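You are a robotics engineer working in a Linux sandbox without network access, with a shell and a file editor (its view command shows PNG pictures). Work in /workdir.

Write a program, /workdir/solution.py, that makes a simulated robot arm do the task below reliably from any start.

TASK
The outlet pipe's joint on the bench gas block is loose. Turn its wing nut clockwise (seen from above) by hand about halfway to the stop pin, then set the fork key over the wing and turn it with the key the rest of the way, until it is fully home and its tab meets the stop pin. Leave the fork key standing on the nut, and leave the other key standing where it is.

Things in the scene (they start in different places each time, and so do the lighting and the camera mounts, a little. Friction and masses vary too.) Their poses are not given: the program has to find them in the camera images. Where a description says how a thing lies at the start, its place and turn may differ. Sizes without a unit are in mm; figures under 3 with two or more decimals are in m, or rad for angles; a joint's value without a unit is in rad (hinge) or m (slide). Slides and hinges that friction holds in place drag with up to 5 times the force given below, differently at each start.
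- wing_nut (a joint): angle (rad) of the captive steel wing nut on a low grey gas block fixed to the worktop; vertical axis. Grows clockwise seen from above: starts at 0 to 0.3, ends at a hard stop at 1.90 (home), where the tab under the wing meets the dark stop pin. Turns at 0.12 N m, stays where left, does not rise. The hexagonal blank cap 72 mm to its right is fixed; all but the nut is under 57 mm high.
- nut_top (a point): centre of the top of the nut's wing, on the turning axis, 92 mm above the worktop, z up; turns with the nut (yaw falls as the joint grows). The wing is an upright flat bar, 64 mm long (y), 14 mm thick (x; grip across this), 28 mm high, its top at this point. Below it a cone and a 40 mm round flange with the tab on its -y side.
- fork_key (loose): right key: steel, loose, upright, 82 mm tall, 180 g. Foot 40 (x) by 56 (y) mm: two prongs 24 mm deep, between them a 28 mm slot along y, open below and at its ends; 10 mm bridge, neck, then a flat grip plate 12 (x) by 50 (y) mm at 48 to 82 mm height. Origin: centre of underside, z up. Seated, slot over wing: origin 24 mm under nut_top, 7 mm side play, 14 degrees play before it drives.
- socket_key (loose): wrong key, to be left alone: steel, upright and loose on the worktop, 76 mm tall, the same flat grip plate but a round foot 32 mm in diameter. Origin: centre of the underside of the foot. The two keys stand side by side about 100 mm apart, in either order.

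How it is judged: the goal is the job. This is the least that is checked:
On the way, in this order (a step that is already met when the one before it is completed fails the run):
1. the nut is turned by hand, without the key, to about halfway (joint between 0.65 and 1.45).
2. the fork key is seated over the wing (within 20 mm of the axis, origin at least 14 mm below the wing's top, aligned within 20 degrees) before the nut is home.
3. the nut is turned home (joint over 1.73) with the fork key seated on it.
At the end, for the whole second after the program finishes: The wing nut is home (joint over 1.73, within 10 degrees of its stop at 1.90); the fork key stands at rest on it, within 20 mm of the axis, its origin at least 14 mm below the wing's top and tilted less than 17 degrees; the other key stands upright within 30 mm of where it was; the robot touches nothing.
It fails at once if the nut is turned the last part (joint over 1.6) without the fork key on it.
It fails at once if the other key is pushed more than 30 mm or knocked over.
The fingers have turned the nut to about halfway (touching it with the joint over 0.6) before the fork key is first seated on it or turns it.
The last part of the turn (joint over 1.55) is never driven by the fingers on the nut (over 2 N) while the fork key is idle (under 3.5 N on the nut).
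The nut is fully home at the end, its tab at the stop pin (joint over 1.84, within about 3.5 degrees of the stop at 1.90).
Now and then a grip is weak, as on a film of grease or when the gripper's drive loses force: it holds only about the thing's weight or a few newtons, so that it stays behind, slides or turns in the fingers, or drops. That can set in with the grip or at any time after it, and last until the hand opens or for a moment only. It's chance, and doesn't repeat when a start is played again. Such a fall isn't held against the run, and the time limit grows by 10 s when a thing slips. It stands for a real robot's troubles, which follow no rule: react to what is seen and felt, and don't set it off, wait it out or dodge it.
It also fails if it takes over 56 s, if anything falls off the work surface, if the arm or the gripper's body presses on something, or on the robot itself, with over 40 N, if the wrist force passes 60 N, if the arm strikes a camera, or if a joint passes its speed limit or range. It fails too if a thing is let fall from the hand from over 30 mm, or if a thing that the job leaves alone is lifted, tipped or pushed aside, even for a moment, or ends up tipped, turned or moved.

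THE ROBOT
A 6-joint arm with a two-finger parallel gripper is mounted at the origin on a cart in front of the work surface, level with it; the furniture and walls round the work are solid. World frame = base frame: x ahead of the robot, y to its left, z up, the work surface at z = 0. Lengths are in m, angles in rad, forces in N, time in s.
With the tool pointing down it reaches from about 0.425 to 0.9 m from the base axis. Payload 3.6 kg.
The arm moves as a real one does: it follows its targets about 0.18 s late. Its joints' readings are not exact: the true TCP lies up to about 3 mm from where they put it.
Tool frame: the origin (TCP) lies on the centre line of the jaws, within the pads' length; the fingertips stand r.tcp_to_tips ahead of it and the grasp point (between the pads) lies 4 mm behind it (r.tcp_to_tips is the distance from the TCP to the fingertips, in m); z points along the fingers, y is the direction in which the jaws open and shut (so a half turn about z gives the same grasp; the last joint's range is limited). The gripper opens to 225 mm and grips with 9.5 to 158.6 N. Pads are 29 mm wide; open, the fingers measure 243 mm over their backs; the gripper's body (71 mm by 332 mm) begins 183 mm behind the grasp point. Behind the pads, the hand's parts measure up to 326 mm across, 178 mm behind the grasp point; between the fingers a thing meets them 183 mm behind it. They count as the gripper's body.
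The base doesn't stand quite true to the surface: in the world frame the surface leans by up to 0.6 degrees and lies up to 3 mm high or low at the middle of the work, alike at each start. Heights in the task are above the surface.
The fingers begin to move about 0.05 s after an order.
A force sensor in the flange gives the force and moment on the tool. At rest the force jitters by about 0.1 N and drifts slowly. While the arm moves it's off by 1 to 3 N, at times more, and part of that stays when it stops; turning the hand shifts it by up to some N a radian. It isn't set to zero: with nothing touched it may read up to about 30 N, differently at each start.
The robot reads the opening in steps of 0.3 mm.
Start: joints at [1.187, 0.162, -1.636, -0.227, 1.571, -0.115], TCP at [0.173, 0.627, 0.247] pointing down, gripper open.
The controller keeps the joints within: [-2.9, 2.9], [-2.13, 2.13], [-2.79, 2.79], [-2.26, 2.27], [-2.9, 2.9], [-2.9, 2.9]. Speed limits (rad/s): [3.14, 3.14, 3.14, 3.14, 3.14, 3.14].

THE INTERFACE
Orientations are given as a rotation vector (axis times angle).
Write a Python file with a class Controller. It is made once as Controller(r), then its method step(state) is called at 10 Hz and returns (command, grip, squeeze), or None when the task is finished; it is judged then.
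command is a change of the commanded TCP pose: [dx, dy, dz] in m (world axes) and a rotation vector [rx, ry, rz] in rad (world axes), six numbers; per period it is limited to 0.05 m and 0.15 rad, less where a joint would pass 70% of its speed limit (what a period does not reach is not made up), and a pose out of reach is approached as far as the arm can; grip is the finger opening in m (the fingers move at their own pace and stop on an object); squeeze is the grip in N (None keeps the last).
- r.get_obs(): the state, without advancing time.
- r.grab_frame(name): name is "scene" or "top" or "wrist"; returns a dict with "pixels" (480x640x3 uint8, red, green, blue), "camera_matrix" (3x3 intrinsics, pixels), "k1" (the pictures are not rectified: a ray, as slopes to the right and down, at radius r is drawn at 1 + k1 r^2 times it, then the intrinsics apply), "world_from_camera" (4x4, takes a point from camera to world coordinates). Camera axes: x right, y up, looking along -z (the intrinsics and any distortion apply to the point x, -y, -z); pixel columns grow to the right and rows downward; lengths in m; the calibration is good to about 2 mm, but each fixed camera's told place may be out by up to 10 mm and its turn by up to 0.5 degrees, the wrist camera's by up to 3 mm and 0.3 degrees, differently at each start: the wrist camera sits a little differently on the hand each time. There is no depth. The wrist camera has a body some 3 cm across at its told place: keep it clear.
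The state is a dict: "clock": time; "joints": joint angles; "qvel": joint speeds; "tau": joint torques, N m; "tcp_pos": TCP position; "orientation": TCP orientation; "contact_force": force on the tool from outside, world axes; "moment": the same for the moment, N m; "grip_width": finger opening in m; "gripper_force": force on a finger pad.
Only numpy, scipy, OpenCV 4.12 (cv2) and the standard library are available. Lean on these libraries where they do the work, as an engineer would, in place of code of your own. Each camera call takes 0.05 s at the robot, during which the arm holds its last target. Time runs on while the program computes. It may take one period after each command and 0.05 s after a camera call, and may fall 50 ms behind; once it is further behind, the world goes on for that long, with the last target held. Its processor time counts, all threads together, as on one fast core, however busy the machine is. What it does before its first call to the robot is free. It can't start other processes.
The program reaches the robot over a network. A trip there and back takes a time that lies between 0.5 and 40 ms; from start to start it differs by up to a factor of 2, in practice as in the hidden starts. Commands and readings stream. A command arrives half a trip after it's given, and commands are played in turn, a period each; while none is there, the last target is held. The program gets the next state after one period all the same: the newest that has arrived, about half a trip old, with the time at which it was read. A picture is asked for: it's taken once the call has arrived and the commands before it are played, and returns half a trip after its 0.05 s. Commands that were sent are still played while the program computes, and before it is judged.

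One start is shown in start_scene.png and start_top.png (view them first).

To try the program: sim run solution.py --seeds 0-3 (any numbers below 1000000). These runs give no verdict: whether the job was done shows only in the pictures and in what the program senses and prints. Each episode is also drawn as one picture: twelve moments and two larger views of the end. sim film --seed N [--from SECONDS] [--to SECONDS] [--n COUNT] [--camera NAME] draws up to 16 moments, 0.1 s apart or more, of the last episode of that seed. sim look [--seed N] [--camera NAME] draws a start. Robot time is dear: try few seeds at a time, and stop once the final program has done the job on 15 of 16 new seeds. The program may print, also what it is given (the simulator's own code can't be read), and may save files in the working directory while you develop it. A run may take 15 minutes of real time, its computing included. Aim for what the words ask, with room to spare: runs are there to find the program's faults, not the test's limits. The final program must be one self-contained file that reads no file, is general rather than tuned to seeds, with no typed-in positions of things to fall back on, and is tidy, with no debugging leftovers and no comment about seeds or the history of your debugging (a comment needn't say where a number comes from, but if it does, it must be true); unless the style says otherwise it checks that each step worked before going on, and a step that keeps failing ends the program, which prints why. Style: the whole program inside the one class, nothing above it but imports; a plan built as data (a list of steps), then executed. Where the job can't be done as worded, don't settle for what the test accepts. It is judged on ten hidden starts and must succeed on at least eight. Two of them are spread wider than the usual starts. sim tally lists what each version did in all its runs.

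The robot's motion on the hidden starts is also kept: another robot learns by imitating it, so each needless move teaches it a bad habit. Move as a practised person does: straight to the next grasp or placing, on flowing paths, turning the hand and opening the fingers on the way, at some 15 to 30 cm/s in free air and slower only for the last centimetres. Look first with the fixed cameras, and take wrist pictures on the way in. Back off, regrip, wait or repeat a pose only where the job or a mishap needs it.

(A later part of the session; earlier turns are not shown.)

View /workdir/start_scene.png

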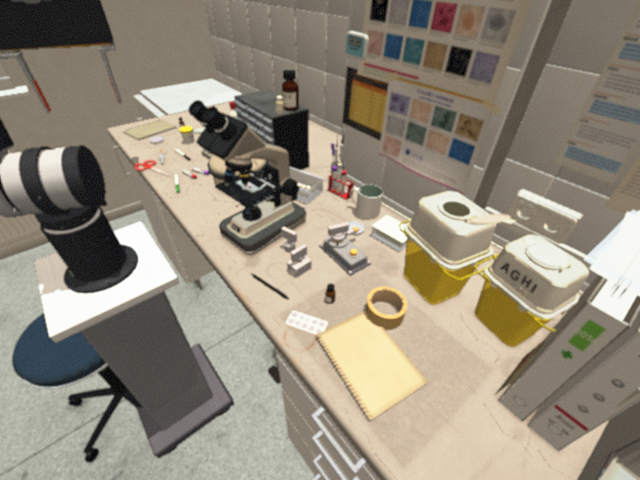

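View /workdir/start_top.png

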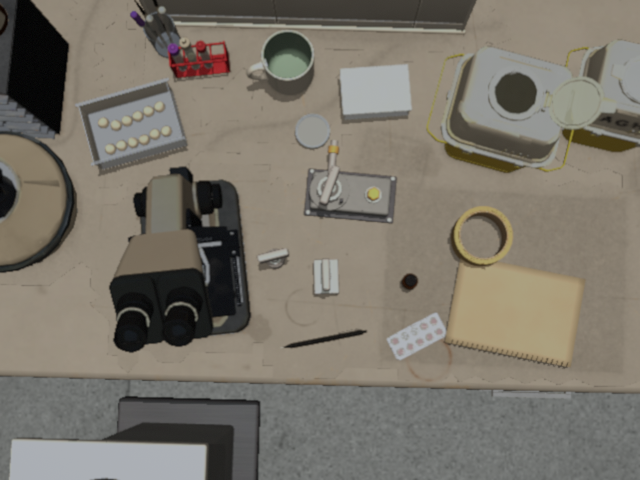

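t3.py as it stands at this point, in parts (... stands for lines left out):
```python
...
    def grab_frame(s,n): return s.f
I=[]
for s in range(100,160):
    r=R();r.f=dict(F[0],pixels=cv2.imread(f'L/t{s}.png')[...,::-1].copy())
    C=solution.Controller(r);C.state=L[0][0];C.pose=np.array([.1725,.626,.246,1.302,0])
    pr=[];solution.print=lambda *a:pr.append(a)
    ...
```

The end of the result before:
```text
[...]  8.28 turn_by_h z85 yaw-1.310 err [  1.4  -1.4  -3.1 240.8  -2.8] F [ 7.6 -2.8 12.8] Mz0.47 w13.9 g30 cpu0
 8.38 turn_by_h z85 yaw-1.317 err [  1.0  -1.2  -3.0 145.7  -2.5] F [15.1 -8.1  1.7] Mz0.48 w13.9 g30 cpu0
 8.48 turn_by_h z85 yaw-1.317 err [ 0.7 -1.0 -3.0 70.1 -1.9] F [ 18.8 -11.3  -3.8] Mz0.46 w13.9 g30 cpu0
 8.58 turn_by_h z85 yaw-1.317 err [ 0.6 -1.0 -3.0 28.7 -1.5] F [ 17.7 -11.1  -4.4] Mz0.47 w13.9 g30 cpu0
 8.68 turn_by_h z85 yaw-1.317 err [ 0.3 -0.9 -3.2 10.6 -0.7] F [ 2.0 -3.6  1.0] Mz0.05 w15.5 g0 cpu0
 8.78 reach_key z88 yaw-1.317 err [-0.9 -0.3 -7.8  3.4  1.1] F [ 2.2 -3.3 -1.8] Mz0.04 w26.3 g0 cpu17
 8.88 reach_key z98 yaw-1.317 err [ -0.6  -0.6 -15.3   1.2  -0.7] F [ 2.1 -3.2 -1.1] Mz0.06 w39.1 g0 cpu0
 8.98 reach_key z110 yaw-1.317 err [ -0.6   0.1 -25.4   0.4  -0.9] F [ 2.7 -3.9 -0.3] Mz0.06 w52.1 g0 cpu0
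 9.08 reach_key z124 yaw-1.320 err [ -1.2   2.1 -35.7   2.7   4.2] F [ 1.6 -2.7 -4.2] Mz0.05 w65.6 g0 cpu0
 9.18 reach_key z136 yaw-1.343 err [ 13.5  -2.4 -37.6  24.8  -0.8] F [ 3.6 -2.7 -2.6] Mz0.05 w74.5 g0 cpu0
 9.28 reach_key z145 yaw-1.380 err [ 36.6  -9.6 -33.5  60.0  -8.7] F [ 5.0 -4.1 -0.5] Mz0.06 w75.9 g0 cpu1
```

```bash
cd /workdir; cat > t7.py <<'E'
from t1 import *
import solution
I=[]
L,G=load('5207');C=solution.Controller(None);C.state=L[0]['st'];C.calibrate(dict(G[0],opening=.225))
for f in G[-2:]:
    v=C.prepare(dict(f,opening=f['st']['grip_width']));m=C.standing(C.fork,[.4093,-.3242,1.655],-.001)
    c=C.project(v,np.array([[.4093,-.3242,.03]]))[0].astype(int);b=(c[0]-70,c[1]-70,c[0]+70,c[1]+70)
    a=crop(f,*b,4);t=cv2.cvtColor(cv2.resize(np.clip(80+v['tint'][b[1]:b[3],b[0]:b[2],0]*800,0,255).astype(np.uint8)&v['clear'][b[1]:b[3],b[0]:b[2]],None,fx=4,fy=4),8);t2=t.copy();over(v,m,t2,4,b[:2]);I.append(np.hstack([a,t,t2]))
cv2.imwrite('a.png',np.vstack(I))
E
python t7.py
```

View /workdir/a.png

```text
pads [ 0.0019 -0.0003  0.0001] 0.9569787321839496
```

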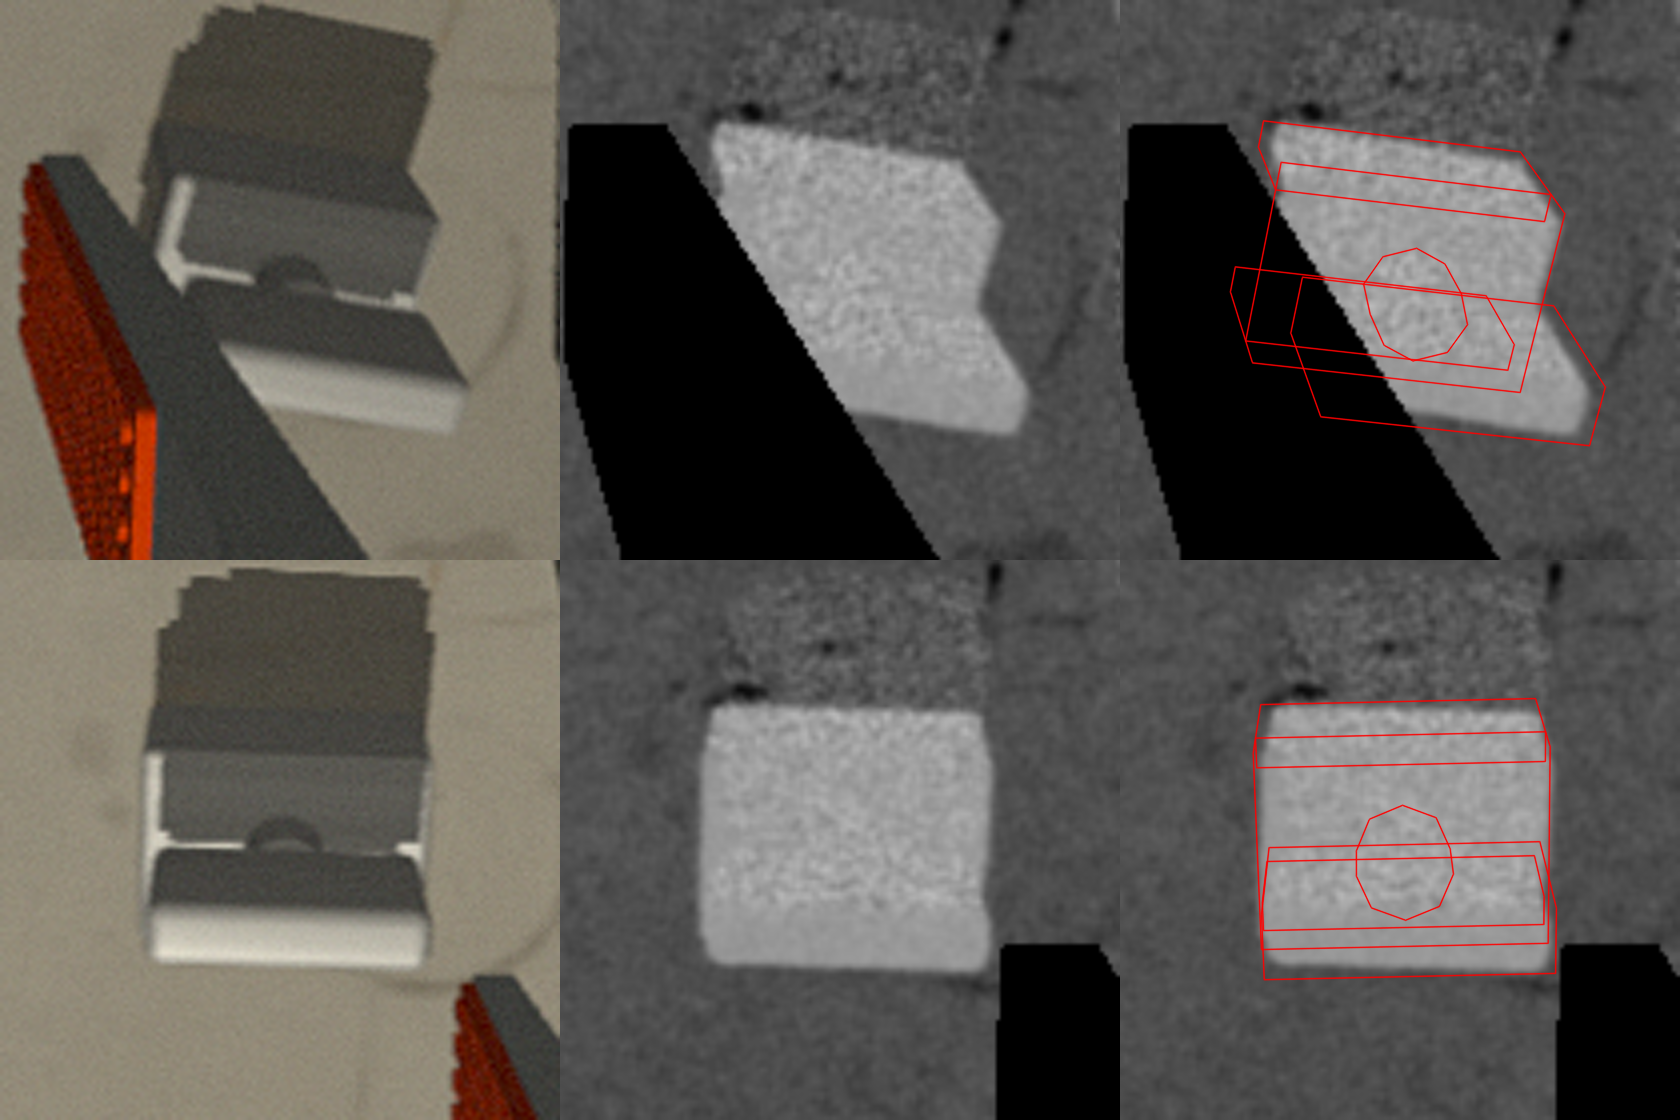

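```bash
cd /workdir; python - <<'E'
from ed import sub
sub('vis.txt',('''    def box(x, y, z):
        """Corners of a box, from its three ranges in mm."""
        return np.array(list(product(x, y, z)), float) / 1000
''','''    def box(x, y, z, bevel=0.0):
        """Corners of a box, from its three ranges and the bevel of its edges in mm."""
        corners = np.array(list(product(x, y, z)), float)
        if bevel:
            inward = bevel * np.sign(corners.mean(0) - corners)
            corners = np.vstack([corners + inward * keep for keep in 1 - np.eye(3)])
        return corners / 1000
'''),('''        canvas = np.zeros((size[1], size[0], 3), np.uint8)
        pixels = np.rint((self.project(view, np.vstack([p for _, p in parts])) - corner) * 16).astype(np.int32)
''','''        canvas = np.zeros((2 * size[1], 2 * size[0], 3), np.uint8)
        pixels = self.project(view, np.vstack([p for _, p in parts])) - corner
        pixels = np.rint((2 * pixels + 0.5) * 16).astype(np.int32)
'''),('''        return canvas
''','''        return cv2.resize(canvas, None, fx=0.5, fy=0.5, interpolation=cv2.INTER_AREA)
'''))
E
sh mk.sh
cat > t8.py <<'E'
from t1 import *
import solution
solution.print=lambda *a:0
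D=[]
L,G=load('5207');D.append((L,G,[.5456,-.3622,-.197,.17,-.001],[.4093,-.3242,1.61]))
L,G=pickle.load(open('d/r6772.pkl','rb'));D.append((L,G,[.576,-.3946,.2356,.28,0],[.4252,-.4382,2.82]))
for L,G,n,k in D:
  C=solution.Controller(None);C.state=L[0]['st'];C.calibrate(dict(G[0],opening=.225));b=C.box;d=C.drum;ly=[2,1,0]
  V=[C.prepare(dict(f,opening=f['st']['grip_width'])) for f in G[2:6]]
  def key(p):
    i,c,c2=p[3:];return C.standing([(0,b((-20+i,-14-i),(-28+i,28-i),(0,30),c)),(0,b((14+i,20-i),(-28+i,28-i),(0,30),c)),(0,b((-20+i,20-i),(-28+i,28-i),(24,34-i),c)),(0,d(0,0,8,(34,48),8)),(0,b((-6+i,6-i),(-25+i,25-i),(48,82-i),c2))],p,-.001)
  for v in V[2:]:
    print('key',*C.fit(v,key,k+[.5,1.5,3],(.0008,.0008,.02,.5,1,1),reach=5,rounds=30),*C.fit(v,lambda p:key(np.r_[p,.6,1.5,3.5]),k,(.0008,.0008,.02),reach=5))
  def blk(p):
    w,l0,l1,cr,cz,pz,px,fr,fz,wi=p[4:];s=[(1,b((-w,w),(-l1,l0),(0,4))),(1,b((-29,29),(-99,29),(4,30))),(1,d(0,0,33,(28,33))),(0,d(0,-72,14,(30,33))),(2,d(0,-72,cr,(33,cz),6)),(0,d(pz,0,6,(10,84))[:,ly]),(2,d(pz,0,8,(px-6,px+6))[:,ly]),(0,d(0,0,fr,(44,fz)))]
    return C.placed(C.standing(s,p)+C.standing([(0,b((-7+wi,7-wi),(-32+wi,32-wi),(64,92-wi),4))],(p[0],p[1],p[2]-.12-p[3]+np.pi/2)),[0,0,n[4]],np.eye(3))
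  for v in V[:2]:
    print('blk',*C.fit(v,blk,n[:4]+[38,38,108,11.5,44,44,66,20,52,.5],(.0008,.0008,.01,.04,.7,.7,.7,.7,3,3,1,1,3,.7),reach=5,rounds=30))
E
python t8.py
```

```text
key [ 0.4092 -0.3244  1.6244  0.7822  1.1801  2.8658] 0.8881913174667122 [ 0.4091 -0.3243  1.6271] 0.8862762886156481
key [ 0.4092 -0.324   1.6007  0.7032  1.9411  2.7402] 0.908411435034284 [ 0.4092 -0.3237  1.6015] 0.9056761369436623
blk [  0.5456  -0.3623  -0.1963   0.2111  38.7968  38.5592 108.3962  10.5695  42.8553  42.3634  65.7807  20.0076  52.7541   0.5261] 0.924525888115898
blk [  0.5457  -0.3619  -0.1977   0.2024  38.7708  38.2458 108.9251  10.5645  42.6622  35.7942  64.8004  19.9469  51.6706   0.555 ] 0.9232340748416639
key [ 0.4246 -0.4412  2.8274  0.2872  4.4839 10.6824] 0.9567888609316499 [ 0.4248 -0.4415  2.8223] 0.9381104224689356
key [ 0.4243 -0.4408  2.8189  0.1059  4.7511 11.5818] 0.9387202133093484 [ 0.4242 -0.4411  2.8212] 0.9363206601182579
blk [  0.5784  -0.3945   0.2339   0.2301  38.6905  38.9215 106.9936  10.7401  40.0513  40.8361  65.6413  19.5615  51.4499   0.6749] 0.9491677756912769
blk [  0.5775  -0.3953   0.2359   0.2296  38.7586  38.6104 107.969   10.6538  41.1153  34.8407  65.5951  19.5131  50.0753   0.5576] 0.9522694970573178
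```

```bash
cd /workdir; python - <<'E'
from ed import sub
s=open('vis.txt').read()
a=s.index('        plate = box');b=s.index('        self.dish')
s=s[:a]+'''        plate = box((-5.4, 5.4), (-24.4, 24.4), (0, 33.4), 3.5)
        self.block = [
            (paint, box((-38.7, 38.7), (-108.2, 38.6), (0, 4))),
            (paint, box((-29, 29), (-99, 29), (4, 30))),
            (paint, drum(0, 0, 33, (28, 33))),
            (steel, drum(0, -72, 14, (30, 33))),
            (brass, drum(0, -72, 10.6, (33, 42), 6)),
            (steel, drum(39, 0, 6, (10, 84))[:, lying]),
            (brass, drum(39, 0, 8, (59.5, 71.5))[:, lying]),
            (steel, drum(0, 0, 19.7, (44, 51.5)))]
        self.wing = [(steel, box((-6.5, 6.5), (-31.5, 31.5), (64, 91.5), 4))]
        self.fork = [
            (steel, box((-19.4, -14.6), (-27.4, 27.4), (0, 30), 1.5)),
            (steel, box((14.6, 19.4), (-27.4, 27.4), (0, 30), 1.5)),
            (steel, box((-19.4, 19.4), (-27.4, 27.4), (24, 33.4), 1.5)),
            (steel, drum(0, 0, 8, (34, 48), 8)),
            (steel, plate + [0, 0, 0.048])]
        self.socket = [
            (steel, drum(0, 0, 15.5, (0, 28))),
            (steel, drum(0, 0, 8, (28, 42), 8)),
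            (steel, plate + [0, 0, 0.042])]
'''+s[b:]
open('vis.txt','w').write(s)
E
cat > top.txt <<'E'
    """Turns a wing nut halfway by hand, then home with the fork key.

    Things are found by fitting drawings of their shapes to the pictures. A hand pose is
    (x, y, z, yaw, lean, twist): the hand points down, is turned to the yaw, leans about its
    jaw axis, and is then twisted about its own axis.
    """

    HALFWAY, HOME, PLAY = 1.0, 1.90, 0.26       # nut angles, and the key's free play
    ZERO = 0.12                                 # at angle 0 the wing is this far clockwise of the pipe
    WING_TOP, WING, SEAT = 0.092, 0.014, 0.068  # wing height and thickness, seated key's height
    ACROSS, ALONG = 0.012, 0.050                # the two widths at which the grip plate can be held
    KEY_GRASP = 0.065                           # TCP height over the key's underside
    HOVER = 0.003                               # the key is turned this far off the wing's top
    SPARE = 0.026                               # finger opening beyond a thing's width
    LEVER = 0.35                                # from the force sensor to the TCP
    SPEED, TURN_RATE = 0.30, 1.3                # peak speeds in free air
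    MARGIN, NO_ROOM = 0.006, -0.02              # gaps to the padded obstacles: wanted, and refused
    TRIES = 4

    def __init__(self, r):
        cv2.setNumThreads(1)
        self.r = r
        self.build_shapes()
        self.state = self.sent = self.pose = self.mount = self.correction = None
        self.opening, self.squeeze = 0.225, 25.0
        self.forces, self.bias = deque(maxlen=5), np.zeros((2, 3))
        self.nut = self.key = self.key_home = self.other = self.scope = self.bins = self.hold = None
        self.nut_seen = self.key_seen = self.on_nut = False
        self.ground = self.nut_lean = self.grip_heading = 0.0
        self.drag = []
        # Each step is (name, action, remedy). An action returns None or what went wrong;
        # the remedy then returns the name of the step to go on from, or None if there is none.
        self.plan = [
            ("survey", self.survey, self.survey_again),
            ("reach the nut", self.reach_nut, self.leave_nut),
            ("grip the wing", self.grip_wing, self.leave_nut),
            ("turn by hand", self.turn_by_hand, self.regrip_wing),
            ("reach the key", self.reach_key, self.recover_key),
            ("grip the key", self.grip_key, self.recover_key),
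            ("seat the key", self.seat_key, self.recover_key),
            ("turn home", self.turn_home, self.regrip_key),
            ("let go", self.let_go, self.recover_key),
        ]
        self.program = self.execute()

    def step(self, state):
        self.state = state
        self.forces.append(np.array(state["contact_force"]))
        if self.sent is None:
            self.sent = (np.array(state["tcp_pos"]), Rotation.from_rotvec(state["orientation"]))
            self.pose = np.r_[self.sent[0], self.sent[1].as_euler("ZYX")[:2], 0]
        pose = next(self.program, None)
        if pose is None:
            return None
        self.pose = np.array(pose)
        position, rotation = self.pose[:3].copy(), self.attitude(self.pose)
        command = np.r_[position - self.sent[0], (rotation * self.sent[1].inv()).as_rotvec()]
        self.sent = (position, rotation)
        return command, self.opening, self.squeeze

    def execute(self):
        """Run the plan, yielding one hand pose for each period."""
        names = [name for name, _, _ in self.plan]
        faults = dict.fromkeys(names, 0)
        index = 0
        while index < len(self.plan):
            name, action, remedy = self.plan[index]
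            fault = yield from action()
            if fault is None:
                index += 1
                continue
            faults[name] += 1
            print(f"{self.state['clock']:.1f} s, {name}: {fault}")
            resume = (yield from remedy()) if faults[name] < self.TRIES else None
            if resume is None:
                print(f"Giving up at '{name}': {fault}")
                return
            index = names.index(resume)
        print("Done: the nut is at its stop, with the fork key standing on it.")

E
sed -i 's/^from itertools import product/from collections import deque\nfrom itertools import product/' head.txt
python - <<'E'
s=open('mot.txt').read()
a=s.index('    # ------------------------------------------------------------------ paths')
s=s[:a]
a=s.index('    def see_key')
s=s[:a]+'''    def key_scene(self, pose):
        """The fork key at (x, y, yaw), on the worktop or on the nut, with what lies under it."""
        if not self.on_nut:
            return self.standing(self.fork, pose, self.ground)
        return self.gas_block(self.nut, self.ground) + self.standing(self.fork, pose, self.ground + self.SEAT)

    def see_key(self, view):
        pose = self.key
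        for reach in (12, 4):
            pose, match = self.fit(view, self.key_scene, pose, (0.0008, 0.0008, 0.02), reach=reach)
        print('key', self.state['clock'], self.key, pose, match)
        if match > 0.65:
            self.key, self.key_seen = pose, True

    def key_is_on_nut(self, view, yaw):
        """Whether a picture is better explained with the key on the nut, at about that yaw, than without."""
        bare = self.gas_block(self.nut, self.ground)

        def model(pose):
            return bare + self.standing(self.fork, pose, self.ground + self.SEAT)

        pose, _ = self.fit(view, model, [*self.nut[:2], yaw], (0.0008, 0.0008, 0.03))
        corner, size = self.window(view, model(pose), 4)
        area = np.s_[corner[1]:corner[1] + size[1], corner[0]:corner[0] + size[0]]
        before, after = (self.draw(view, parts, corner, size) for parts in (bare, model(pose)))
        tint, clear = view["tint"][area], view["clear"][area] > 0
        hidden = clear & (after[..., 0] > 250) & (before.max(2) == 0)
        steel = clear & (before[..., 0] > 250)
        if min(hidden.sum(), steel.sum()) < 40:
            return True, pose
        share = (tint[hidden, 0] > 0.5 * np.median(tint[steel, 0])).mean()
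        print('on nut', pose - [*self.nut[:2], yaw], hidden.sum(), share)
        return share > 0.5 and np.linalg.norm(pose[:2] - self.nut[:2]) < 0.02, pose

'''
s=s.replace('''        def model(p):
            return self.placed(self.gas_block(p), [0, 0, p[4]], np.eye(3))
''','''        def model(p):
            return self.gas_block(p, p[4])
''').replace("(self.key, self.other, self.scope, self.bins)","(self.key, self.other, self.scope, self.bins)")
open('eye.txt','w').write(s)
from ed import sub
sub('vis.txt',('def gas_block(self, pose):','def gas_block(self, pose, height=0.0):'),('self.standing(self.block, pose) + self.standing(self.wing, wing)','self.standing(self.block, pose, height) + self.standing(self.wing, wing, height)'))
E
cat > mot.txt <<'E'
    # ------------------------------------------------------------------ paths and clearance

    @staticmethod
    def attitude(poses):
        poses = np.asarray(poses, float)
        angles = np.stack([poses[..., 3], poses[..., 4], -poses[..., 5]], axis=-1)
        return Rotation.from_euler("ZYZ", angles) * Rotation.from_rotvec([np.pi, 0, 0])

    @staticmethod
    def raised(pose, rise):
        return pose + [0, 0, rise, 0, 0, 0]

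    @staticmethod
    def blend(start, strokes):
        """Poses, one a period, of overlapping smooth strokes (change, begin, duration)."""
        times = np.arange(1, np.ceil(10 * max(t + span for _, t, span in strokes)) + 1) / 10
        path = np.tile(start, (len(times), 1))
        for change, begin, span in strokes:
            u = np.clip((times - begin) / span, 0, 1)
            path += np.outer(u * u * (3 - 2 * u), change)
        return path

    def duration(self, change, least):
        turn = np.hypot(max(abs(change[3] - change[5]), abs(change[3])), 1.6 * change[4])
        return max(1.5 * np.linalg.norm(change[:3]) / self.SPEED, 1.5 * turn / self.TURN_RATE, least)

    def line(self, start, goal, least=0.5):
        return self.blend(start, [(goal - start, 0, self.duration(goal - start, least))])

    def hop(self, start, goal, height):
        """Up, across and down in one flowing move."""
        up = self.raised(np.zeros(6), max(height - start[2], 0))
        down = self.raised(np.zeros(6), goal[2] - start[2] - up[2])
        across = goal - start - up - down
        rise, cross = self.duration(up, 0.7), self.duration(across, 0.6)
        leave = 0.55 * rise if up[2] > 0.01 else 0.0
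        return self.blend(start, [(up, 0, rise), (across, leave, cross),
                                  (down, leave + cross - 0.3, self.duration(down, 1.1))])

    def swing(self, start, goal, height, overlap):
        """Round the base in an arc, over the bench's clutter, and down to the goal."""
        first, last = (np.r_[np.hypot(*p[:2]), np.arctan2(p[1], p[0]), p[2:]] for p in (start, goal))
        radius, change = 0.55, last - first
        span = max(1.4 * radius * abs(change[1]) / self.SPEED, 2.0)
        end = 0.3 + span
        path = self.blend(first, [([radius - first[0], 0, height - first[2], 0, 0, 0], 0, 1.6),
                                  (change * [0, 1, 0, 1, 0, 1], 0.3, span),
                                  ([last[0] - radius, 0, 0, 0, change[4], 0], end - 1.5, 1.7),
                                  ([0, 0, last[2] - height, 0, 0, 0], end - overlap, 2.3)])
        path[:, :2] = path[:, :1] * np.column_stack([np.cos(path[:, 1]), np.sin(path[:, 1])])
        return path

    @staticmethod
    def cloud(parts, padding, spacing):
        """Points (x, y, z, padding) spread through convex parts, the outermost in each cell."""
        shares, points = np.linspace(0, 1, 13)[:, None, None], []
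        for _, part in parts:
            first, second = np.triu_indices(len(part), 1)
            points.append((part[first] * shares + part[second] * (1 - shares)).reshape(-1, 3))
        points = np.vstack(points)
        points = points[np.argsort(-np.linalg.norm(points - points.mean(0), axis=1))]
        cells = np.ravel_multi_index(((points - points.min(0)) / spacing).astype(int).T, (99, 99, 99))
        points = points[np.unique(cells, return_index=True)[1]]
        return np.column_stack([points, np.full(len(points), padding)])

    def obstacles(self):
        tall = [] if self.scope is None else [self.cloud(self.standing(self.microscope, self.scope), 0.014, 0.025)]
        return np.vstack(tall + [self.bins, self.cloud(self.standing(self.socket, self.other), 0.002, 0.012)])

    def clearance(self, poses, opening, points):
        """For each pose, the gap between the robot and the points; negative if out of range."""
        axes = self.attitude(poses).as_matrix()
        tcp, pointing = poses[:, :3], axes[:, :, 2]
        wrist = tcp - 0.38 * pointing
        radius = np.hypot(wrist[:, 0], wrist[:, 1])
        base = np.arctan2(wrist[:, 1], wrist[:, 0]) - np.arcsin(np.minimum(0.075 / radius, 1))
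        side = np.column_stack([-np.sin(base), np.cos(base), 0 * base])
        forward = np.cross(pointing, side)
        forward /= np.linalg.norm(forward, axis=1, keepdims=True)
        knuckle = wrist - 0.241 * forward
        link = np.stack([forward, side, np.cross(forward, side)], axis=2)
        # Rounded boxes (origin, axes, centre, half sizes, rounding):
        # fingers, gripper body, camera, wrist, last link, fourth joint's housing.
        solids = [(tcp, axes, (0, 0, -0.09), (0.0145, opening / 2 + 0.009, 0.098), 0),
                  (tcp, axes, (0, 0, -0.245), (0.036, 0.166, 0.063), 0),
                  (tcp, axes, (0.04, 0.005, -0.286), (0.042, 0, 0), 0.022),
                  (tcp, axes, (0, 0, -0.38), (0, 0, 0.07), 0.04),
                  (knuckle, link, (0.12, 0, 0), (0.12, 0, 0), 0.04),
                  (knuckle, link, (0, -0.06, 0), (0.015, 0.055, 0.015), 0.04)]
        gap = np.full(len(poses), np.inf)
        for origin, frame, centre, half, rounding in solids:
            x, y, z = np.moveaxis(np.abs((points[:, :3] - origin[:, None]) @ frame - centre) - half, 2, 0)
            distance = np.sqrt(np.maximum(x, 0) ** 2 + np.maximum(y, 0) ** 2 + np.maximum(z, 0) ** 2)
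            distance += np.minimum(np.maximum(np.maximum(x, y), z), 0)
            gap = np.minimum(gap, (distance - points[:, 3]).min(1) - rounding)
        last_joint = np.arctan2((np.cross(forward, axes[:, :, 0]) * pointing).sum(1), (forward * axes[:, :, 0]).sum(1))
        unfolded = knuckle[:, 0] * np.cos(base) + knuckle[:, 1] * np.sin(base) - 0.172
        return np.minimum.reduce([gap, unfolded, 0.75 - wrist[:, 0], 0.86 - radius, 2.7 - np.abs(last_joint)])

    def first_clear(self, options, paths, opening, points):
        """The first option whose paths keep the margin, or else the roomiest, with its gap."""
        best, room = None, -np.inf
        for option in options:
            gap = np.inf
            for path in paths(option):
                gap = min(gap, self.clearance(path[::-2], opening(option), points).min())
                if gap <= room:
                    break
            if gap > room:
                best, room = option, gap
            if room >= self.MARGIN:
                break
        return best, room

    def nut_grasp(self, angle, lean):
        """The hand on the wing. Only its twist follows the angle, so the arm can stand still."""
        middle = 0.55
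        height = self.ground + self.WING_TOP - 0.011 + 0.010 * np.sin(lean)
        return np.array([*self.nut[:2], height, self.nut[2] - self.ZERO - middle, lean,
                         np.arctan(np.tan(angle - middle) / np.cos(lean))])

    def key_grasp(self, hold):
        height = self.ground + self.KEY_GRASP + self.SEAT * self.on_nut
        return np.array([*self.key[:2], height, self.key[2] + hold["grip"], hold["lean"], 0])

    def key_seat(self, hold, angle):
        """The hand holding the key over the wing, the slot turned to the given nut angle."""
        height = self.ground + self.SEAT + self.KEY_GRASP + self.HOVER
        return np.array([*self.nut[:2], height, self.nut[2] - self.ZERO - angle + hold["seat"], hold["lean"], 0])

    def fetch_path(self, hold):
        grasp = self.key_grasp(hold)
        return self.hop(self.pose, grasp, grasp[2] + 0.085 + hold["extra"])

    def carry_path(self, hold, start):
        seat = self.key_seat(hold, self.nut[3])
        if self.on_nut:
            return self.line(start, np.r_[seat[:3], start[3:]], 0.3)
        return self.hop(start, seat, seat[2] + 0.048 + hold["extra"] / 2)

    def choose_hold(self):
        """The plainest way to take, carry and turn the key that keeps clear of everything, and its gap."""
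        points, end = self.obstacles(), self.HOME + self.PLAY + 0.04
        around = np.vstack([points, self.cloud(self.gas_block(self.nut)[-1:], 0.002, 0.012)])
        leans = np.radians([0, 10, -10, 18, -18, 26, -26, 34, -34, 42, -42])
        options = []
        for width, grip, seat in ((self.ACROSS, np.pi / 2, 0.0), (self.ALONG, 0.0, np.pi / 2)):
            def gaps(poses, near=points):
                return self.clearance(np.array(poses), width + self.SPARE, near)

            grip -= np.pi * np.round((self.key[2] + grip + 0.7) / np.pi)
            takes = [dict(grip=grip + k * np.pi, lean=lean) for k in (-1, 0, 1) for lean in leans
                     if abs(self.key[2] + grip + k * np.pi + 0.7) < 2.9]
            turns = [dict(seat=seat + k * np.pi, lean=lean) for k in (-1, 0, 1) for lean in leans
                     if -2.3 < self.key_seat(dict(seat=seat + k * np.pi, lean=0), self.nut[3])[3] < 2.3]
            take_gaps = gaps([self.key_grasp(take) for take in takes], around)
            turn_gaps = np.minimum(*(gaps([self.key_seat(turn, a) for turn in turns]) for a in (self.nut[3], end)))
            for (take, take_gap), (turn, turn_gap) in product(zip(takes, take_gaps), zip(turns, turn_gaps)):
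                if take["lean"] != turn["lean"]:
                    continue
                first, second = self.key_grasp(take)[3], self.key_seat(turn, self.nut[3])[3]
                if self.on_nut and abs(second - first) > np.pi / 2:
                    continue
                cost = (0.3 * (abs(first - self.heading()) + abs(second - first)) + 2 * abs(take["lean"])
                        + 25 * width + 300 * max(self.MARGIN - min(take_gap, turn_gap), 0))
                options += [dict(take, **turn, width=width, extra=extra, cost=cost + 8 * extra)
                            for extra in (0, 0.05, 0.11)]

        def paths(hold):
            yield self.line(self.key_seat(hold, self.nut[3]), self.key_seat(hold, end))
            yield self.fetch_path(hold)
            yield self.carry_path(hold, self.key_grasp(hold))

        options.sort(key=lambda hold: hold["cost"])
        return self.first_clear(options[:24], paths, lambda hold: hold["width"] + self.SPARE, points)

    # ------------------------------------------------------------------ moving and feeling

    def glide(self, path, goal=None, looks=(), see=None, check=None):
        """Follow a path, steering its end onto goal(), which pictures on the way refine.

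        Stops at a knock or when check() names a fault, and returns the fault.
        """
        offset, frame = np.zeros(6), None
        for index, pose in enumerate(path):
            fault = check and check()
            if not fault and index > 5 and self.knock() > 18:
                fault = "the hand knocked against something"
            if fault:
                yield from self.halt()
                return fault
            if frame is not None:
                see(self.prepare(frame))
            frame = self.wrist_view() if index in looks else None
            if goal:
                offset += (goal() - path[-1] - offset) * max(0.35, 1 / (len(path) - index))
            yield pose + offset

    def halt(self):
        """Take the target back to where the hand is."""
        position = np.array(self.state["tcp_pos"])
        for _ in range(2):
            yield np.r_[self.pose[:3] + np.clip(position - self.pose[:3], -0.028, 0.028), self.pose[3:]]

    def settle(self, within, check=None):
        """Hold the target until the arm has caught up; returns a fault if it does not."""
        for _ in range(12):
            fault = check and check()
            if fault:
                yield from self.halt()
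                return fault
            if np.linalg.norm(self.state["tcp_pos"] - self.pose[:3]) < within:
                return None
            yield self.pose
        if np.linalg.norm(self.state["tcp_pos"] - self.pose[:3]) > 0.006:
            return "the hand did not arrive"

    def knock(self):
        return np.linalg.norm(self.forces[-1] - self.forces[0])

    def heading(self):
        """The measured compass direction of the pads' faces."""
        jaw = Rotation.from_rotvec(self.state["orientation"]).apply([0, 1, 0])
        near = self.pose[3] - self.pose[5]
        return near + (np.arctan2(jaw[0], -jaw[1]) - near + np.pi) % (2 * np.pi) - np.pi

    def tare(self):
        axes = Rotation.from_rotvec(self.state["orientation"])
        self.bias = axes.inv().apply([self.state["contact_force"], self.state["moment"]])

    def load(self):
        """Force and moment at the flange since the last tare, in world axes."""
        axes = Rotation.from_rotvec(self.state["orientation"])
        return np.array([self.state["contact_force"], self.state["moment"]]) - axes.apply(self.bias)

    def torque(self, below):
        """The torque that resists a clockwise turn about the upright through a point below the TCP."""
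        arm = Rotation.from_rotvec(self.state["orientation"]).apply([0, 0, self.LEVER]) - [0, 0, below]
        return self.load()[1] @ arm / arm[2]

    def push(self):
        """The force on the hand. Its sideways part is taken from the moment, which drifts less."""
        force, moment = self.load()
        pointing = Rotation.from_rotvec(self.state["orientation"]).apply([0, 0, 1])
        return np.cross(moment, pointing) / self.LEVER + pointing * (force @ pointing)

    def give(self):
        """A small shift of the hand that eases the force on it."""
        force = self.push()
        excess = np.sign(force) * np.maximum(np.abs(force) - 5.0, 0)
        return np.r_[np.clip(excess * 2.5e-5, -0.0008, 0.0008), 0, 0, 0]

    def close(self, squeeze):
        """Shut the fingers until they press on something. Returns the opening."""
        self.tare()
        self.opening, self.squeeze = 0.0, squeeze
        for _ in range(10):
            before = self.state["grip_width"]
            yield self.pose
            if self.state["gripper_force"] > 0.6 * squeeze or (before < 0.004 and self.state["grip_width"] < 0.004):
                break
        return self.state["grip_width"]

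    def release(self, width):
        """Open the fingers from a thing of that width, until they are clear of it."""
        self.opening = width + self.SPARE
        for _ in range(10):
            yield self.pose
            if self.state["grip_width"] > width + 0.008:
                break

    def weak(self):
        return self.state["gripper_force"] < 0.4 * self.squeeze

    # ------------------------------------------------------------------ steps

    def survey(self):
        frame, view = self.wrist_view(), self.develop(self.r.grab_frame("top"))
        yield self.pose
        self.calibrate(frame)
        pose, match = self.find_block(view)
        if match < 0.55:
            return "the gas block is not in the picture"
        self.nut = np.r_[pose, 0.15]
        self.scope = self.find_microscope(view)
        self.bins = self.find_bins(view)
        image = self.steel_image(view)
        self.key, match = self.find_key(view, image, partial(self.standing, self.fork), np.arange(12) * np.pi / 12)
        self.other, other_match = self.find_key(view, image, partial(self.standing, self.socket), np.arange(8) * np.pi / 8)
        print('survey', self.nut, self.key, self.other, self.scope, match, other_match)
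        if min(match, other_match) < 0.5 or np.linalg.norm(self.key[:2] - self.other[:2]) < 0.03:
            return "the two keys cannot be told apart"

    def reach_nut(self):
        def route(option):
            lean, height, overlap = option
            grasp = self.nut_grasp(self.nut[3], lean)
            if np.linalg.norm(grasp[:2] - self.pose[:2]) < 0.15:
                return self.hop(self.pose, grasp, 0.24)
            return self.swing(self.pose, grasp, height, overlap)

        def paths(option):
            yield self.line(self.nut_grasp(0.0, option[0]), self.nut_grasp(self.HALFWAY, option[0]))
            yield route(option)[-36:]

        options = [(lean, height, overlap) for lean in np.radians([0, 7, 13, 19, 25, 31, 37])
                   for height, overlap in ((0.38, 1.1), (0.42, 0.7))]
        option, gap = self.first_clear(options, paths, lambda _: 0.046, self.obstacles())
        print('nut option', option, gap)
        if gap < self.NO_ROOM:
            return "there is no room for the hand over the nut"
        self.opening, self.nut_lean, self.nut_seen, path = 0.046, option[0], False, route(option)
        looks = [np.flatnonzero(path[:, 2] > min(height, path[:, 2].max() - 0.005))[-1] for height in (0.32, 0.19)]

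        def blind():
            if self.pose[2] < path[looks[-1] + 1, 2] - 0.012 and not self.nut_seen and self.opening > 0 \
                    and self.state["tcp_pos"][2] > self.pose[2]:
                return "the wrist camera does not see the nut"

        fault = yield from self.glide(path, lambda: self.nut_grasp(self.nut[3], self.nut_lean), looks, self.see_nut, blind)
        return fault or (yield from self.settle(0.007))

    def wing_excess(self):
        """How much wider the fingers stand than the wing needs, at the jaws' present slope."""
        slope = abs(Rotation.from_rotvec(self.state["orientation"]).apply([0, 1, 0])[2])
        return self.state["grip_width"] - self.WING - 0.02 * slope

    def grip_wing(self):
        yield from self.close(26.0)
        if not -0.008 < self.wing_excess() < 0.012:
            return "the fingers did not close on the wing"

    def turn_by_hand(self):
        path = self.line(self.pose, self.nut_grasp(self.HALFWAY, self.nut_lean), 0.6)
        for index, twist in enumerate(np.r_[path[:, 5], [path[-1, 5]] * 2]):
            lag = max(self.wing_excess(), 0) / 0.029
            self.nut[3] = self.nut[2] - self.ZERO - self.heading() - lag
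            if index > 1 and (lag > 0.12 or self.state["grip_width"] < 0.008):
                return "the wing slips in the fingers"
            if np.linalg.norm(self.push()) > 38:
                return "the hand binds on the wing"
            yield np.r_[self.pose[:5], twist] + self.give()
        self.nut[3] = self.HALFWAY - lag
        yield from self.release(self.WING)
        print('turned', self.nut, lag)

    def reach_key(self):
        if self.key_home is None:
            self.key_home = self.key[:2].copy()
        hold, gap = self.choose_hold()
        print('hold', hold, gap)
        if gap < self.NO_ROOM:
            return "there is no room for the hand over the key"
        self.hold, self.opening, self.key_seen = hold, hold["width"] + self.SPARE, False
        path = self.fetch_path(hold)
        looks = [len(path) - 11, len(path) - 8]
        fault = yield from self.glide(path, lambda: self.key_grasp(hold), looks, self.see_key)
        if not fault and not self.key_seen:
            return "the wrist camera does not see the key"
        return fault or (yield from self.settle(0.005))

    def grip_key(self):
        width = yield from self.close(16.0)
        self.grip_heading = self.heading()
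        if abs(width - self.hold["width"]) > 0.003:
            return "the fingers did not close on the grip plate"
        if self.weak():
            return "the grip is weak"

    def key_lost(self):
        if self.state["grip_width"] < self.hold["width"] - 0.004:
            return "the key slipped from the fingers"

    def seat_key(self):
        path = self.carry_path(self.hold, self.pose)

        def check():
            lowering = self.pose[2] < self.state["tcp_pos"][2] < path[-1, 2] + 0.05
            if lowering and self.forces[-1][2] - self.forces[0][2] > 9 and self.state["tcp_pos"][2] > path[-1, 2] + 0.004:
                return "the key met the wing too early"
            return self.key_lost()

        fault = (yield from self.glide(path, check=check)) or (yield from self.settle(0.003, check))
        self.on_nut = self.on_nut or not fault
        return fault

    def turn_home(self):
        """Turn until the torque rises where the stop pin should be."""
        self.tare()
        self.squeeze, width, speed = 36.0, self.state["grip_width"], 0.0
        stop = self.key_seat(self.hold, self.HOME + self.PLAY)[3]
        for index in count():
            remaining, torque = self.heading() - stop, self.torque(0.052)
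            rise = torque - np.median(self.drag[-6:] or [0.4])
            if (remaining < 0.03 and rise > 0.2) or (remaining < 0.13 and rise > 0.4):
                print('home', remaining, torque, rise)
                self.nut[3] = self.HOME
                return None
            if abs(self.state["grip_width"] - width) > 0.001 or (index > 2 and self.weak()):
                return "the key slips in the fingers"
            if torque > 1.1 or np.linalg.norm(self.push()) > 42:
                return "the key jams before the stop"
            if remaining < -0.15:
                return "the stop pin was not felt"
            if remaining > 0.1 and torque > 0.08:
                self.drag.append(torque)
            self.grip_heading = self.heading()
            speed = min(speed + 0.025, 0.08, max(0.35 * (self.pose[3] - stop), 0.013))
            yield self.pose - [0, 0, 0, speed, 0, 0] + self.give()

    def let_go(self):
        yaw = self.heading() + 0.03
        self.opening = self.hold["width"] + self.SPARE
        yield np.r_[self.pose[:3], yaw, self.pose[4:]]
        yield from self.release(self.hold["width"])
        fault = yield from self.glide(self.line(self.pose, self.raised(self.pose, 0.07), 0.7))
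        yield self.pose
        there, _ = self.key_is_on_nut(self.prepare(self.wrist_view()), yaw - self.hold["grip"])
        if not there:
            return "the key is not on the nut"
        return fault

    # ------------------------------------------------------------------ remedies

    def survey_again(self):
        yield self.pose
        return "survey"

    def leave_nut(self):
        yield from self.release(self.WING)
        return "reach the nut"

    def regrip_wing(self):
        yield from self.release(self.WING + 0.01)
        yield from self.glide(self.line(self.pose, self.nut_grasp(self.nut[3], self.nut_lean), 0.3))
        return "grip the wing"

    def regrip_key(self):
        """Open, and line up again with the key where it was last held firmly."""
        yield from self.release(self.hold["width"] + 0.006)
        seat = self.raised(self.key_seat(self.hold, 0.0), -self.HOVER)
        seat[3] = self.grip_heading + 0.02
        yield from self.glide(self.line(self.pose, seat, 0.4))
        yield self.pose
        return "grip the key"

    def recover_key(self):
        yield self.pose
        return None
E
python - <<'E'
from ed import sub
sub('head.txt',('from itertools import product','from functools import partial\nfrom itertools import count, product'))
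s=open('vis.txt').read()
a=s.index('    def find_key(');b=s.index('    def overlap')
s=s[:a]+'''    def find_key(self, view, image, model, yaws):
        """Pose and match of the best likeness of a key in the steel image, within reach of the nut."""
        fits = []
        for guess in self.search(view, image, model, (1, 1, 1), self.nut[:2] - [0.1, 0], yaws, 6):
            if np.linalg.norm(guess[:2] - self.nut[:2]) < 0.35:
                pose, _ = self.fit(view, model, guess, (0.001, 0.001, 0.04), reach=4)
                match = self.overlap(view, image, model(pose))
                if match > self.overlap(view, image, self.standing(self.dish, pose)):
                    fits.append((pose, match))
        return max(fits, key=lambda result: result[1], default=(None, 0.0))

'''+s[b:]
s=s.replace('return None, 0.0\n        near','return None\n        near').replace('(0.001, 0.001, 0.01), "dark")','(0.001, 0.001, 0.01), "dark")[0]').replace('"""Pose and match of the tall dark obstacle beside the work."""','"""Pose of the tall dark obstacle beside the work, if there is one."""').replace('near, yaws, count)','near, yaws, number)').replace('range(count)','range(number)').replace('found[:count]','found[:number]')
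open('vis.txt','w').write(s)
sub('wrap.txt',("load=s.load(), meas=s.measured()","load=s.push(), head=s.heading()"),("s.twist()","s.torque(0.052 if s.on_nut else 0)"))
sub('show.py',("(l['meas']-l['pose'])*1e3","(s['tcp_pos']-l['pose'][:3])*1e3,'h%.3f'%l['head']"),("l['pose'][3])","l['pose'][3]-l['pose'][5])"))
E
cat > mk.sh <<'E'
cat head.txt top.txt vis.txt eye.txt mot.txt > solution.py; cat solution.py wrap.txt > dev.py
E
sh mk.sh
cat > t3.py <<'E'
from u import *
import solution,time,sys
L,F=pickle.load(open('d/e0.pkl','rb'));W=load('5207')[1][0]
class R:
    def grab_frame(s,n): return s.f if n=='top' else W
    def get_obs(s): return L[0][0]
for s in range(int(sys.argv[1]),int(sys.argv[2])):
    r=R();r.f=dict(F[0],pixels=cv2.imread(f'L/t{s}.png')[...,::-1].copy())
    C=solution.Controller(r);C.state=dict(L[0][0]);C.pose=np.array([.1725,.626,.246,1.302,0,0]);C.forces.append(np.zeros(3))
    pr={};solution.print=lambda *a:pr.update({a[0]:a[1:]})
    fc=C.first_clear;res=[]
    def fc2(*a): res.append(fc(*a));return res[-1]
    C.first_clear=fc2
    fk=C.find_key;ms=[]
    def fk2(*a): ms.append(fk(*a));return ms[-1]
    C.find_key=fk2
    t=time.process_time();g=C.survey()
    try:
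        while 1: next(g)
    except StopIteration as e:
        if e.value: print(s,e.value);continue
    t1=time.process_time();next(C.reach_nut(),None);o=res[-1];t2=time.process_time()
    C.nut[3]=1.;C.pose=C.nut_grasp(1.,o[0][0]);C.state['orientation']=C.attitude(C.pose).as_rotvec();h,gap=C.choose_hold();t3=time.process_time()
    print(s,C.nut[:2].round(2),C.key.round(2),'m %.2f %.2f'%(ms[0][1],ms[1][1]),'nut %.0f %.2f %.3f'%(np.degrees(o[0][0]),o[0][1],o[1]),'| w%.0f lean %.0f yaw %.1f %.1f ex %.2f gap %.3f'%(h['width']*1e3,np.degrees(h['lean']),C.key_grasp(h)[3],C.key_seat(h,1.)[3],h['extra'],gap),np.round([t1-t,t2-t1,t3-t2],2))
E
OPENBLAS_NUM_THREADS=1 python t3.py 100 160
```

```text
100 [ 0.59 -0.32] [ 0.41 -0.33  2.42] m 0.97 0.81 nut 7 0.38 0.036 | w12 lean 0 yaw -2.3 -1.4 ex 0.00 gap 0.011 [0.26 0.02 0.03]
101 [ 0.58 -0.26] [ 0.47 -0.44 -0.06] m 0.97 0.92 nut 7 0.38 0.013 | w50 lean 10 yaw -0.1 0.5 ex 0.00 gap 0.023 [0.22 0.01 0.03]
102 [ 0.64 -0.3 ] [ 0.49 -0.4   2.21] m 0.97 0.92 nut 7 0.38 0.031 | w12 lean 10 yaw -2.5 -1.2 ex 0.00 gap 0.018 [0.23 0.01 0.03]
103 [ 0.55 -0.25] [ 0.46 -0.37  0.27] m 0.97 0.91 nut 13 0.38 0.020 | w12 lean 26 yaw -1.3 -0.9 ex 0.00 gap 0.008 [0.23 0.02 0.03]
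104 [ 0.65 -0.29] [ 0.51 -0.3   0.44] m 0.97 0.93 nut 0 0.38 0.009 | w12 lean 34 yaw -1.1 -1.3 ex 0.00 gap -0.006 [0.22 0.01 0.1 ]
105 [ 0.63 -0.3 ] [ 0.51 -0.37  0.87] m 0.98 0.91 nut 7 0.38 0.029 | w12 lean 10 yaw -0.7 -1.1 ex 0.00 gap 0.016 [0.23 0.01 0.03]
106 [ 0.56 -0.28] [ 0.43 -0.24  0.15] m 0.96 0.91 nut 7 0.38 0.012 | w12 lean 18 yaw -1.4 -1.2 ex 0.00 gap 0.009 [0.25 0.01 0.03]
107 [ 0.5  -0.27] [ 0.51 -0.46 -0.09] m 0.98 0.92 nut 19 0.38 0.013 | w50 lean 34 yaw -3.2 0.6 ex 0.00 gap -0.000 [0.24 0.03 0.08]
108 [ 0.6  -0.41] [ 0.34 -0.32  2.54] m 0.94 0.92 nut 0 0.38 0.033 | w12 lean 0 yaw -2.2 -1.2 ex 0.00 gap 0.034 [0.21 0.01 0.03]
109 [ 0.53 -0.39] [ 0.4  -0.28  0.31] m 0.94 0.91 nut 7 0.38 0.048 | w12 lean 10 yaw -1.3 -1.2 ex 0.00 gap 0.011 [0.24 0.01 0.03]
110 [ 0.53 -0.37] [ 0.44 -0.28  1.91] m 0.98 0.91 nut 7 0.38 0.036 | w50 lean 18 yaw -1.2 0.4 ex 0.00 gap 0.028 [0.22 0.02 0.03]
111 [ 0.61 -0.32] [ 0.48 -0.43  2.47] m 0.96 0.95 nut 7 0.38 0.027 | w12 lean 0 yaw -2.2 -1.0 ex 0.00 gap 0.007 [0.24 0.02 0.03]
112 [ 0.53 -0.35] [ 0.36 -0.39  1.37] m 0.98 0.92 nut 7 0.38 0.016 | w12 lean 10 yaw -0.2 -1.3 ex 0.00 gap 0.009 [0.23 0.01 0.03]
113 [ 0.59 -0.28] [ 0.44 -0.33  1.85] m 0.98 0.89 nut 7 0.38 0.012 | w50 lean 10 yaw -1.3 0.5 ex 0.00 gap 0.016 [0.25 0.01 0.03]
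114 [ 0.53 -0.38] [ 0.41 -0.31  2.13] m 0.94 0.74 nut 7 0.38 0.029 | w12 lean 18 yaw -2.6 -1.0 ex 0.00 gap 0.007 [0.25 0.01 0.03]
115 [ 0.54 -0.38] [ 0.45 -0.48  2.47] m 0.96 0.92 nut 7 0.38 0.029 | w12 lean 0 yaw -2.2 -1.0 ex 0.00 gap 0.024 [0.26 0.01 0.03]
116 [ 0.53 -0.35] [ 0.32 -0.31  0.98] m 0.95 0.82 nut 7 0.38 0.029 | w12 lean 10 yaw -0.6 -0.9 ex 0.00 gap 0.009 [0.24 0.01 0.03]
117 [ 0.59 -0.41] [ 0.41 -0.44  2.44] m 0.97 0.93 nut 0 0.38 0.030 | w12 lean 0 yaw -2.3 -1.2 ex 0.00 gap 0.035 [0.23 0.01 0.03]
118 [ 0.56 -0.35] [ 0.46 -0.27  2.75] m 0.98 0.93 nut 7 0.38 0.040 | w12 lean 18 yaw -2.0 -1.3 ex 0.00 gap 0.030 [0.25 0.02 0.03]
119 [ 0.56 -0.28] [ 0.44 -0.37  1.6 ] m 0.94 0.94 nut 7 0.38 0.010 | w12 lean 26 yaw 0.0 -1.3 ex 0.00 gap 0.007 [0.25 0.01 0.03]
120 [ 0.53 -0.27] [ 0.35 -0.36  2.3 ] m 0.96 0.84 nut 13 0.38 0.021 | w12 lean 26 yaw -2.4 -1.0 ex 0.00 gap 0.013 [0.24 0.02 0.03]
121 [ 0.57 -0.31] [ 0.37 -0.32  0.35] m 0.98 0.90 nut 7 0.38 0.022 | w12 lean 0 yaw -1.2 -1.1 ex 0.00 gap 0.007 [0.23 0.01 0.03]
122 [ 0.56 -0.26] [ 0.35 -0.27  0.18] m 0.96 0.92 nut 13 0.38 0.039 | w12 lean 42 yaw -1.4 -1.2 ex 0.00 gap 0.009 [0.25 0.02 0.03]
123 [ 0.59 -0.36] [ 0.45 -0.46  0.83] m 0.96 0.95 nut 7 0.38 0.040 | w12 lean 0 yaw -0.7 -1.3 ex 0.00 gap 0.036 [0.23 0.01 0.03]
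124 [ 0.52 -0.37] [ 0.36 -0.36 -0.07] m 0.98 0.91 nut 7 0.38 0.026 | w12 lean 0 yaw -1.6 -1.0 ex 0.00 gap 0.021 [0.24 0.01 0.03]
125 [ 0.59 -0.29] [ 0.48 -0.37  1.93] m 0.96 0.85 nut 7 0.38 0.015 | w50 lean 10 yaw -1.2 0.3 ex 0.00 gap 0.018 [0.24 0.01 0.03]
126 [ 0.59 -0.36] [ 0.38 -0.3   2.98] m 0.95 0.94 nut 0 0.38 0.011 | w12 lean 0 yaw -1.7 -0.9 ex 0.00 gap 0.012 [0.25 0.01 0.03]
127 [ 0.49 -0.38] [ 0.54 -0.26  2.31] m 0.97 0.93 nut 7 0.38 0.014 | w50 lean 18 yaw -0.8 0.7 ex 0.00 gap -0.001 [0.24 0.02 0.11]
128 [ 0.56 -0.37] [ 0.32 -0.28  1.65] m 0.96 0.94 nut 7 0.38 0.042 | w50 lean 0 yaw -1.5 0.4 ex 0.00 gap 0.008 [0.23 0.02 0.03]
129 [ 0.54 -0.28] [ 0.47 -0.43  0.37] m 0.95 0.93 nut 13 0.38 0.023 | w12 lean 18 yaw -1.2 -1.0 ex 0.00 gap 0.007 [0.24 0.02 0.03]
130 [ 0.64 -0.25] [ 0.53 -0.39  2.71] m 0.97 0.93 nut 7 0.38 0.040 | w12 lean 10 yaw -2.0 -1.1 ex 0.00 gap 0.009 [0.22 0.02 0.03]
131 [ 0.62 -0.29] [ 0.4  -0.36  0.05] m 0.99 0.93 nut 7 0.38 0.031 | w12 lean 34 yaw -1.5 -1.3 ex 0.00 gap 0.007 [0.25 0.01 0.03]
132 [ 0.48 -0.26] [ 0.55 -0.41  1.82] m 0.98 0.92 nut 31 0.38 0.017 | w12 lean 18 yaw -2.9 -1.0 ex 0.00 gap 0.009 [0.25 0.04 0.04]
133 [ 0.53 -0.39] [ 0.46 -0.31  1.93] m 0.97 0.94 nut 7 0.38 0.040 | w50 lean 18 yaw -1.2 0.5 ex 0.00 gap 0.031 [0.24 0.02 0.03]
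134 [ 0.5  -0.41] [ 0.35 -0.41  2.87] m 0.97 0.93 nut 7 0.38 0.041 | w12 lean 0 yaw -1.8 -1.0 ex 0.00 gap 0.037 [0.22 0.02 0.03]
135 [ 0.63 -0.32] [ 0.39 -0.38  0.56] m 0.98 0.91 nut 7 0.38 0.028 | w12 lean 0 yaw -1.0 -0.9 ex 0.00 gap 0.035 [0.24 0.02 0.03]
136 [ 0.59 -0.37] [ 0.46 -0.47  2.64] m 0.96 0.87 nut 0 0.38 0.009 | w12 lean 0 yaw -2.1 -1.2 ex 0.00 gap 0.010 [0.23 0.01 0.02]
137 [ 0.63 -0.3 ] [ 0.48 -0.31  0.73] m 0.96 0.89 nut 7 0.38 0.028 | w12 lean 18 yaw -0.8 -1.0 ex 0.00 gap 0.028 [0.23 0.02 0.03]
138 [ 0.57 -0.26] [ 0.48 -0.42  2.77] m 0.97 0.92 nut 7 0.38 0.009 | w50 lean 18 yaw -0.4 0.7 ex 0.00 gap 0.021 [0.22 0.01 0.03]
139 [ 0.5  -0.31] [ 0.37 -0.29  0.01] m 0.98 0.93 nut 13 0.38 0.037 | w12 lean 34 yaw -1.6 -1.4 ex 0.00 gap 0.012 [0.21 0.02 0.02]
140 [ 0.61 -0.24] [ 0.44 -0.39  1.81] m 0.96 0.95 nut 7 0.38 0.026 | w50 lean 0 yaw -1.3 0.3 ex 0.00 gap 0.025 [0.22 0.01 0.03]
141 [ 0.48 -0.27] [ 0.53 -0.43  2.41] m 0.96 0.92 nut 13 0.38 0.021 | w12 lean 42 yaw -2.3 -1.3 ex 0.00 gap 0.001 [0.22 0.02 0.08]
142 [ 0.53 -0.33] [ 0.35 -0.3   2.88] m 0.94 0.92 nut 7 0.38 0.023 | w12 lean 0 yaw -1.8 -0.9 ex 0.00 gap 0.025 [0.19 0.02 0.03]
143 [ 0.55 -0.39] [ 0.39 -0.4   2.68] m 0.98 0.93 nut 7 0.38 0.035 | w12 lean 0 yaw -2.0 -1.0 ex 0.00 gap 0.035 [0.19 0.01 0.02]
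144 [ 0.63 -0.26] [ 0.52 -0.34 -0.01] m 0.96 0.91 nut 7 0.38 0.043 | w50 lean 10 yaw -0.0 0.3 ex 0.00 gap 0.010 [0.22 0.01 0.03]
145 [ 0.55 -0.37] [ 0.4  -0.29  2.4 ] m 0.96 0.91 nut 7 0.38 0.037 | w12 lean 0 yaw -2.3 -1.3 ex 0.00 gap 0.015 [0.22 0.02 0.03]
146 [ 0.63 -0.29] [ 0.49 -0.42  0.  ] m 0.97 0.90 nut 7 0.38 0.029 | w12 lean 10 yaw -1.6 -1.2 ex 0.00 gap 0.016 [0.2  0.01 0.02]
147 [ 0.53 -0.31] [ 0.39 -0.39  2.31] m 0.96 0.93 nut 7 0.38 0.011 | w12 lean 10 yaw -2.4 -1.1 ex 0.00 gap 0.014 [0.2  0.01 0.03]
148 [ 0.57 -0.28] [ 0.56 -0.46  2.01] m 0.96 0.92 nut 13 0.38 0.025 | w12 lean 26 yaw -2.7 -1.0 ex 0.00 gap 0.012 [0.19 0.02 0.03]
149 [ 0.49 -0.33] [ 0.35 -0.3   0.48] m 0.97 0.93 nut 13 0.38 0.035 | w12 lean 0 yaw -1.1 -1.0 ex 0.00 gap 0.007 [0.22 0.02 0.03]
150 [ 0.58 -0.39] [ 0.54 -0.26  0.48] m 0.96 0.93 nut 0 0.38 0.019 | w12 lean 18 yaw -1.1 -1.2 ex 0.00 gap 0.020 [0.23 0.01 0.03]
151 [ 0.61 -0.38] [ 0.52 -0.3   2.74] m 0.97 0.94 nut 0 0.38 0.018 | w12 lean 18 yaw -2.0 -1.0 ex 0.00 gap 0.021 [0.19 0.01 0.03]
152 [ 0.58 -0.38] [ 0.47 -0.26  1.9 ] m 0.96 0.93 nut 0 0.38 0.012 | w50 lean 18 yaw -1.2 0.4 ex 0.00 gap 0.013 [0.22 0.01 0.03]
153 [ 0.62 -0.28] [ 0.52 -0.31  1.74] m 0.96 0.93 nut 7 0.38 0.028 | w50 lean 18 yaw -1.4 0.6 ex 0.00 gap 0.012 [0.22 0.02 0.03]
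154 [ 0.57 -0.3 ] [ 0.47 -0.33 -0.08] m 0.97 0.94 nut 7 0.38 0.015 | w12 lean 26 yaw -1.7 -1.3 ex 0.00 gap 0.017 [0.22 0.01 0.03]
155 [ 0.6  -0.28] [ 0.45 -0.44  2.61] m 0.97 0.88 nut 7 0.38 0.029 | w50 lean 10 yaw -0.5 0.5 ex 0.00 gap 0.012 [0.24 0.01 0.04]
156 [ 0.46 -0.36] [ 0.33 -0.38  2.43] m 0.98 0.93 nut 7 0.38 0.013 | w12 lean 10 yaw -2.3 -1.3 ex 0.00 gap 0.014 [0.2  0.01 0.03]
157 [ 0.55 -0.31] [ 0.32 -0.29  0.66] m 0.96 0.93 nut 7 0.38 0.015 | w12 lean 10 yaw -0.9 -1.3 ex 0.00 gap 0.006 [0.23 0.01 0.03]
158 [ 0.59 -0.31] [ 0.48 -0.31  1.02] m 0.97 0.91 nut 7 0.38 0.028 | w12 lean 18 yaw -0.6 -1.1 ex 0.00 gap 0.034 [0.23 0.01 0.02]
159 [ 0.62 -0.3 ] [ 0.5  -0.36  1.92] m 0.97 0.90 nut 7 0.38 0.029 | w50 lean 10 yaw -1.2 0.4 ex 0.00 gap 0.015 [0.24 0.01 0.03]
```

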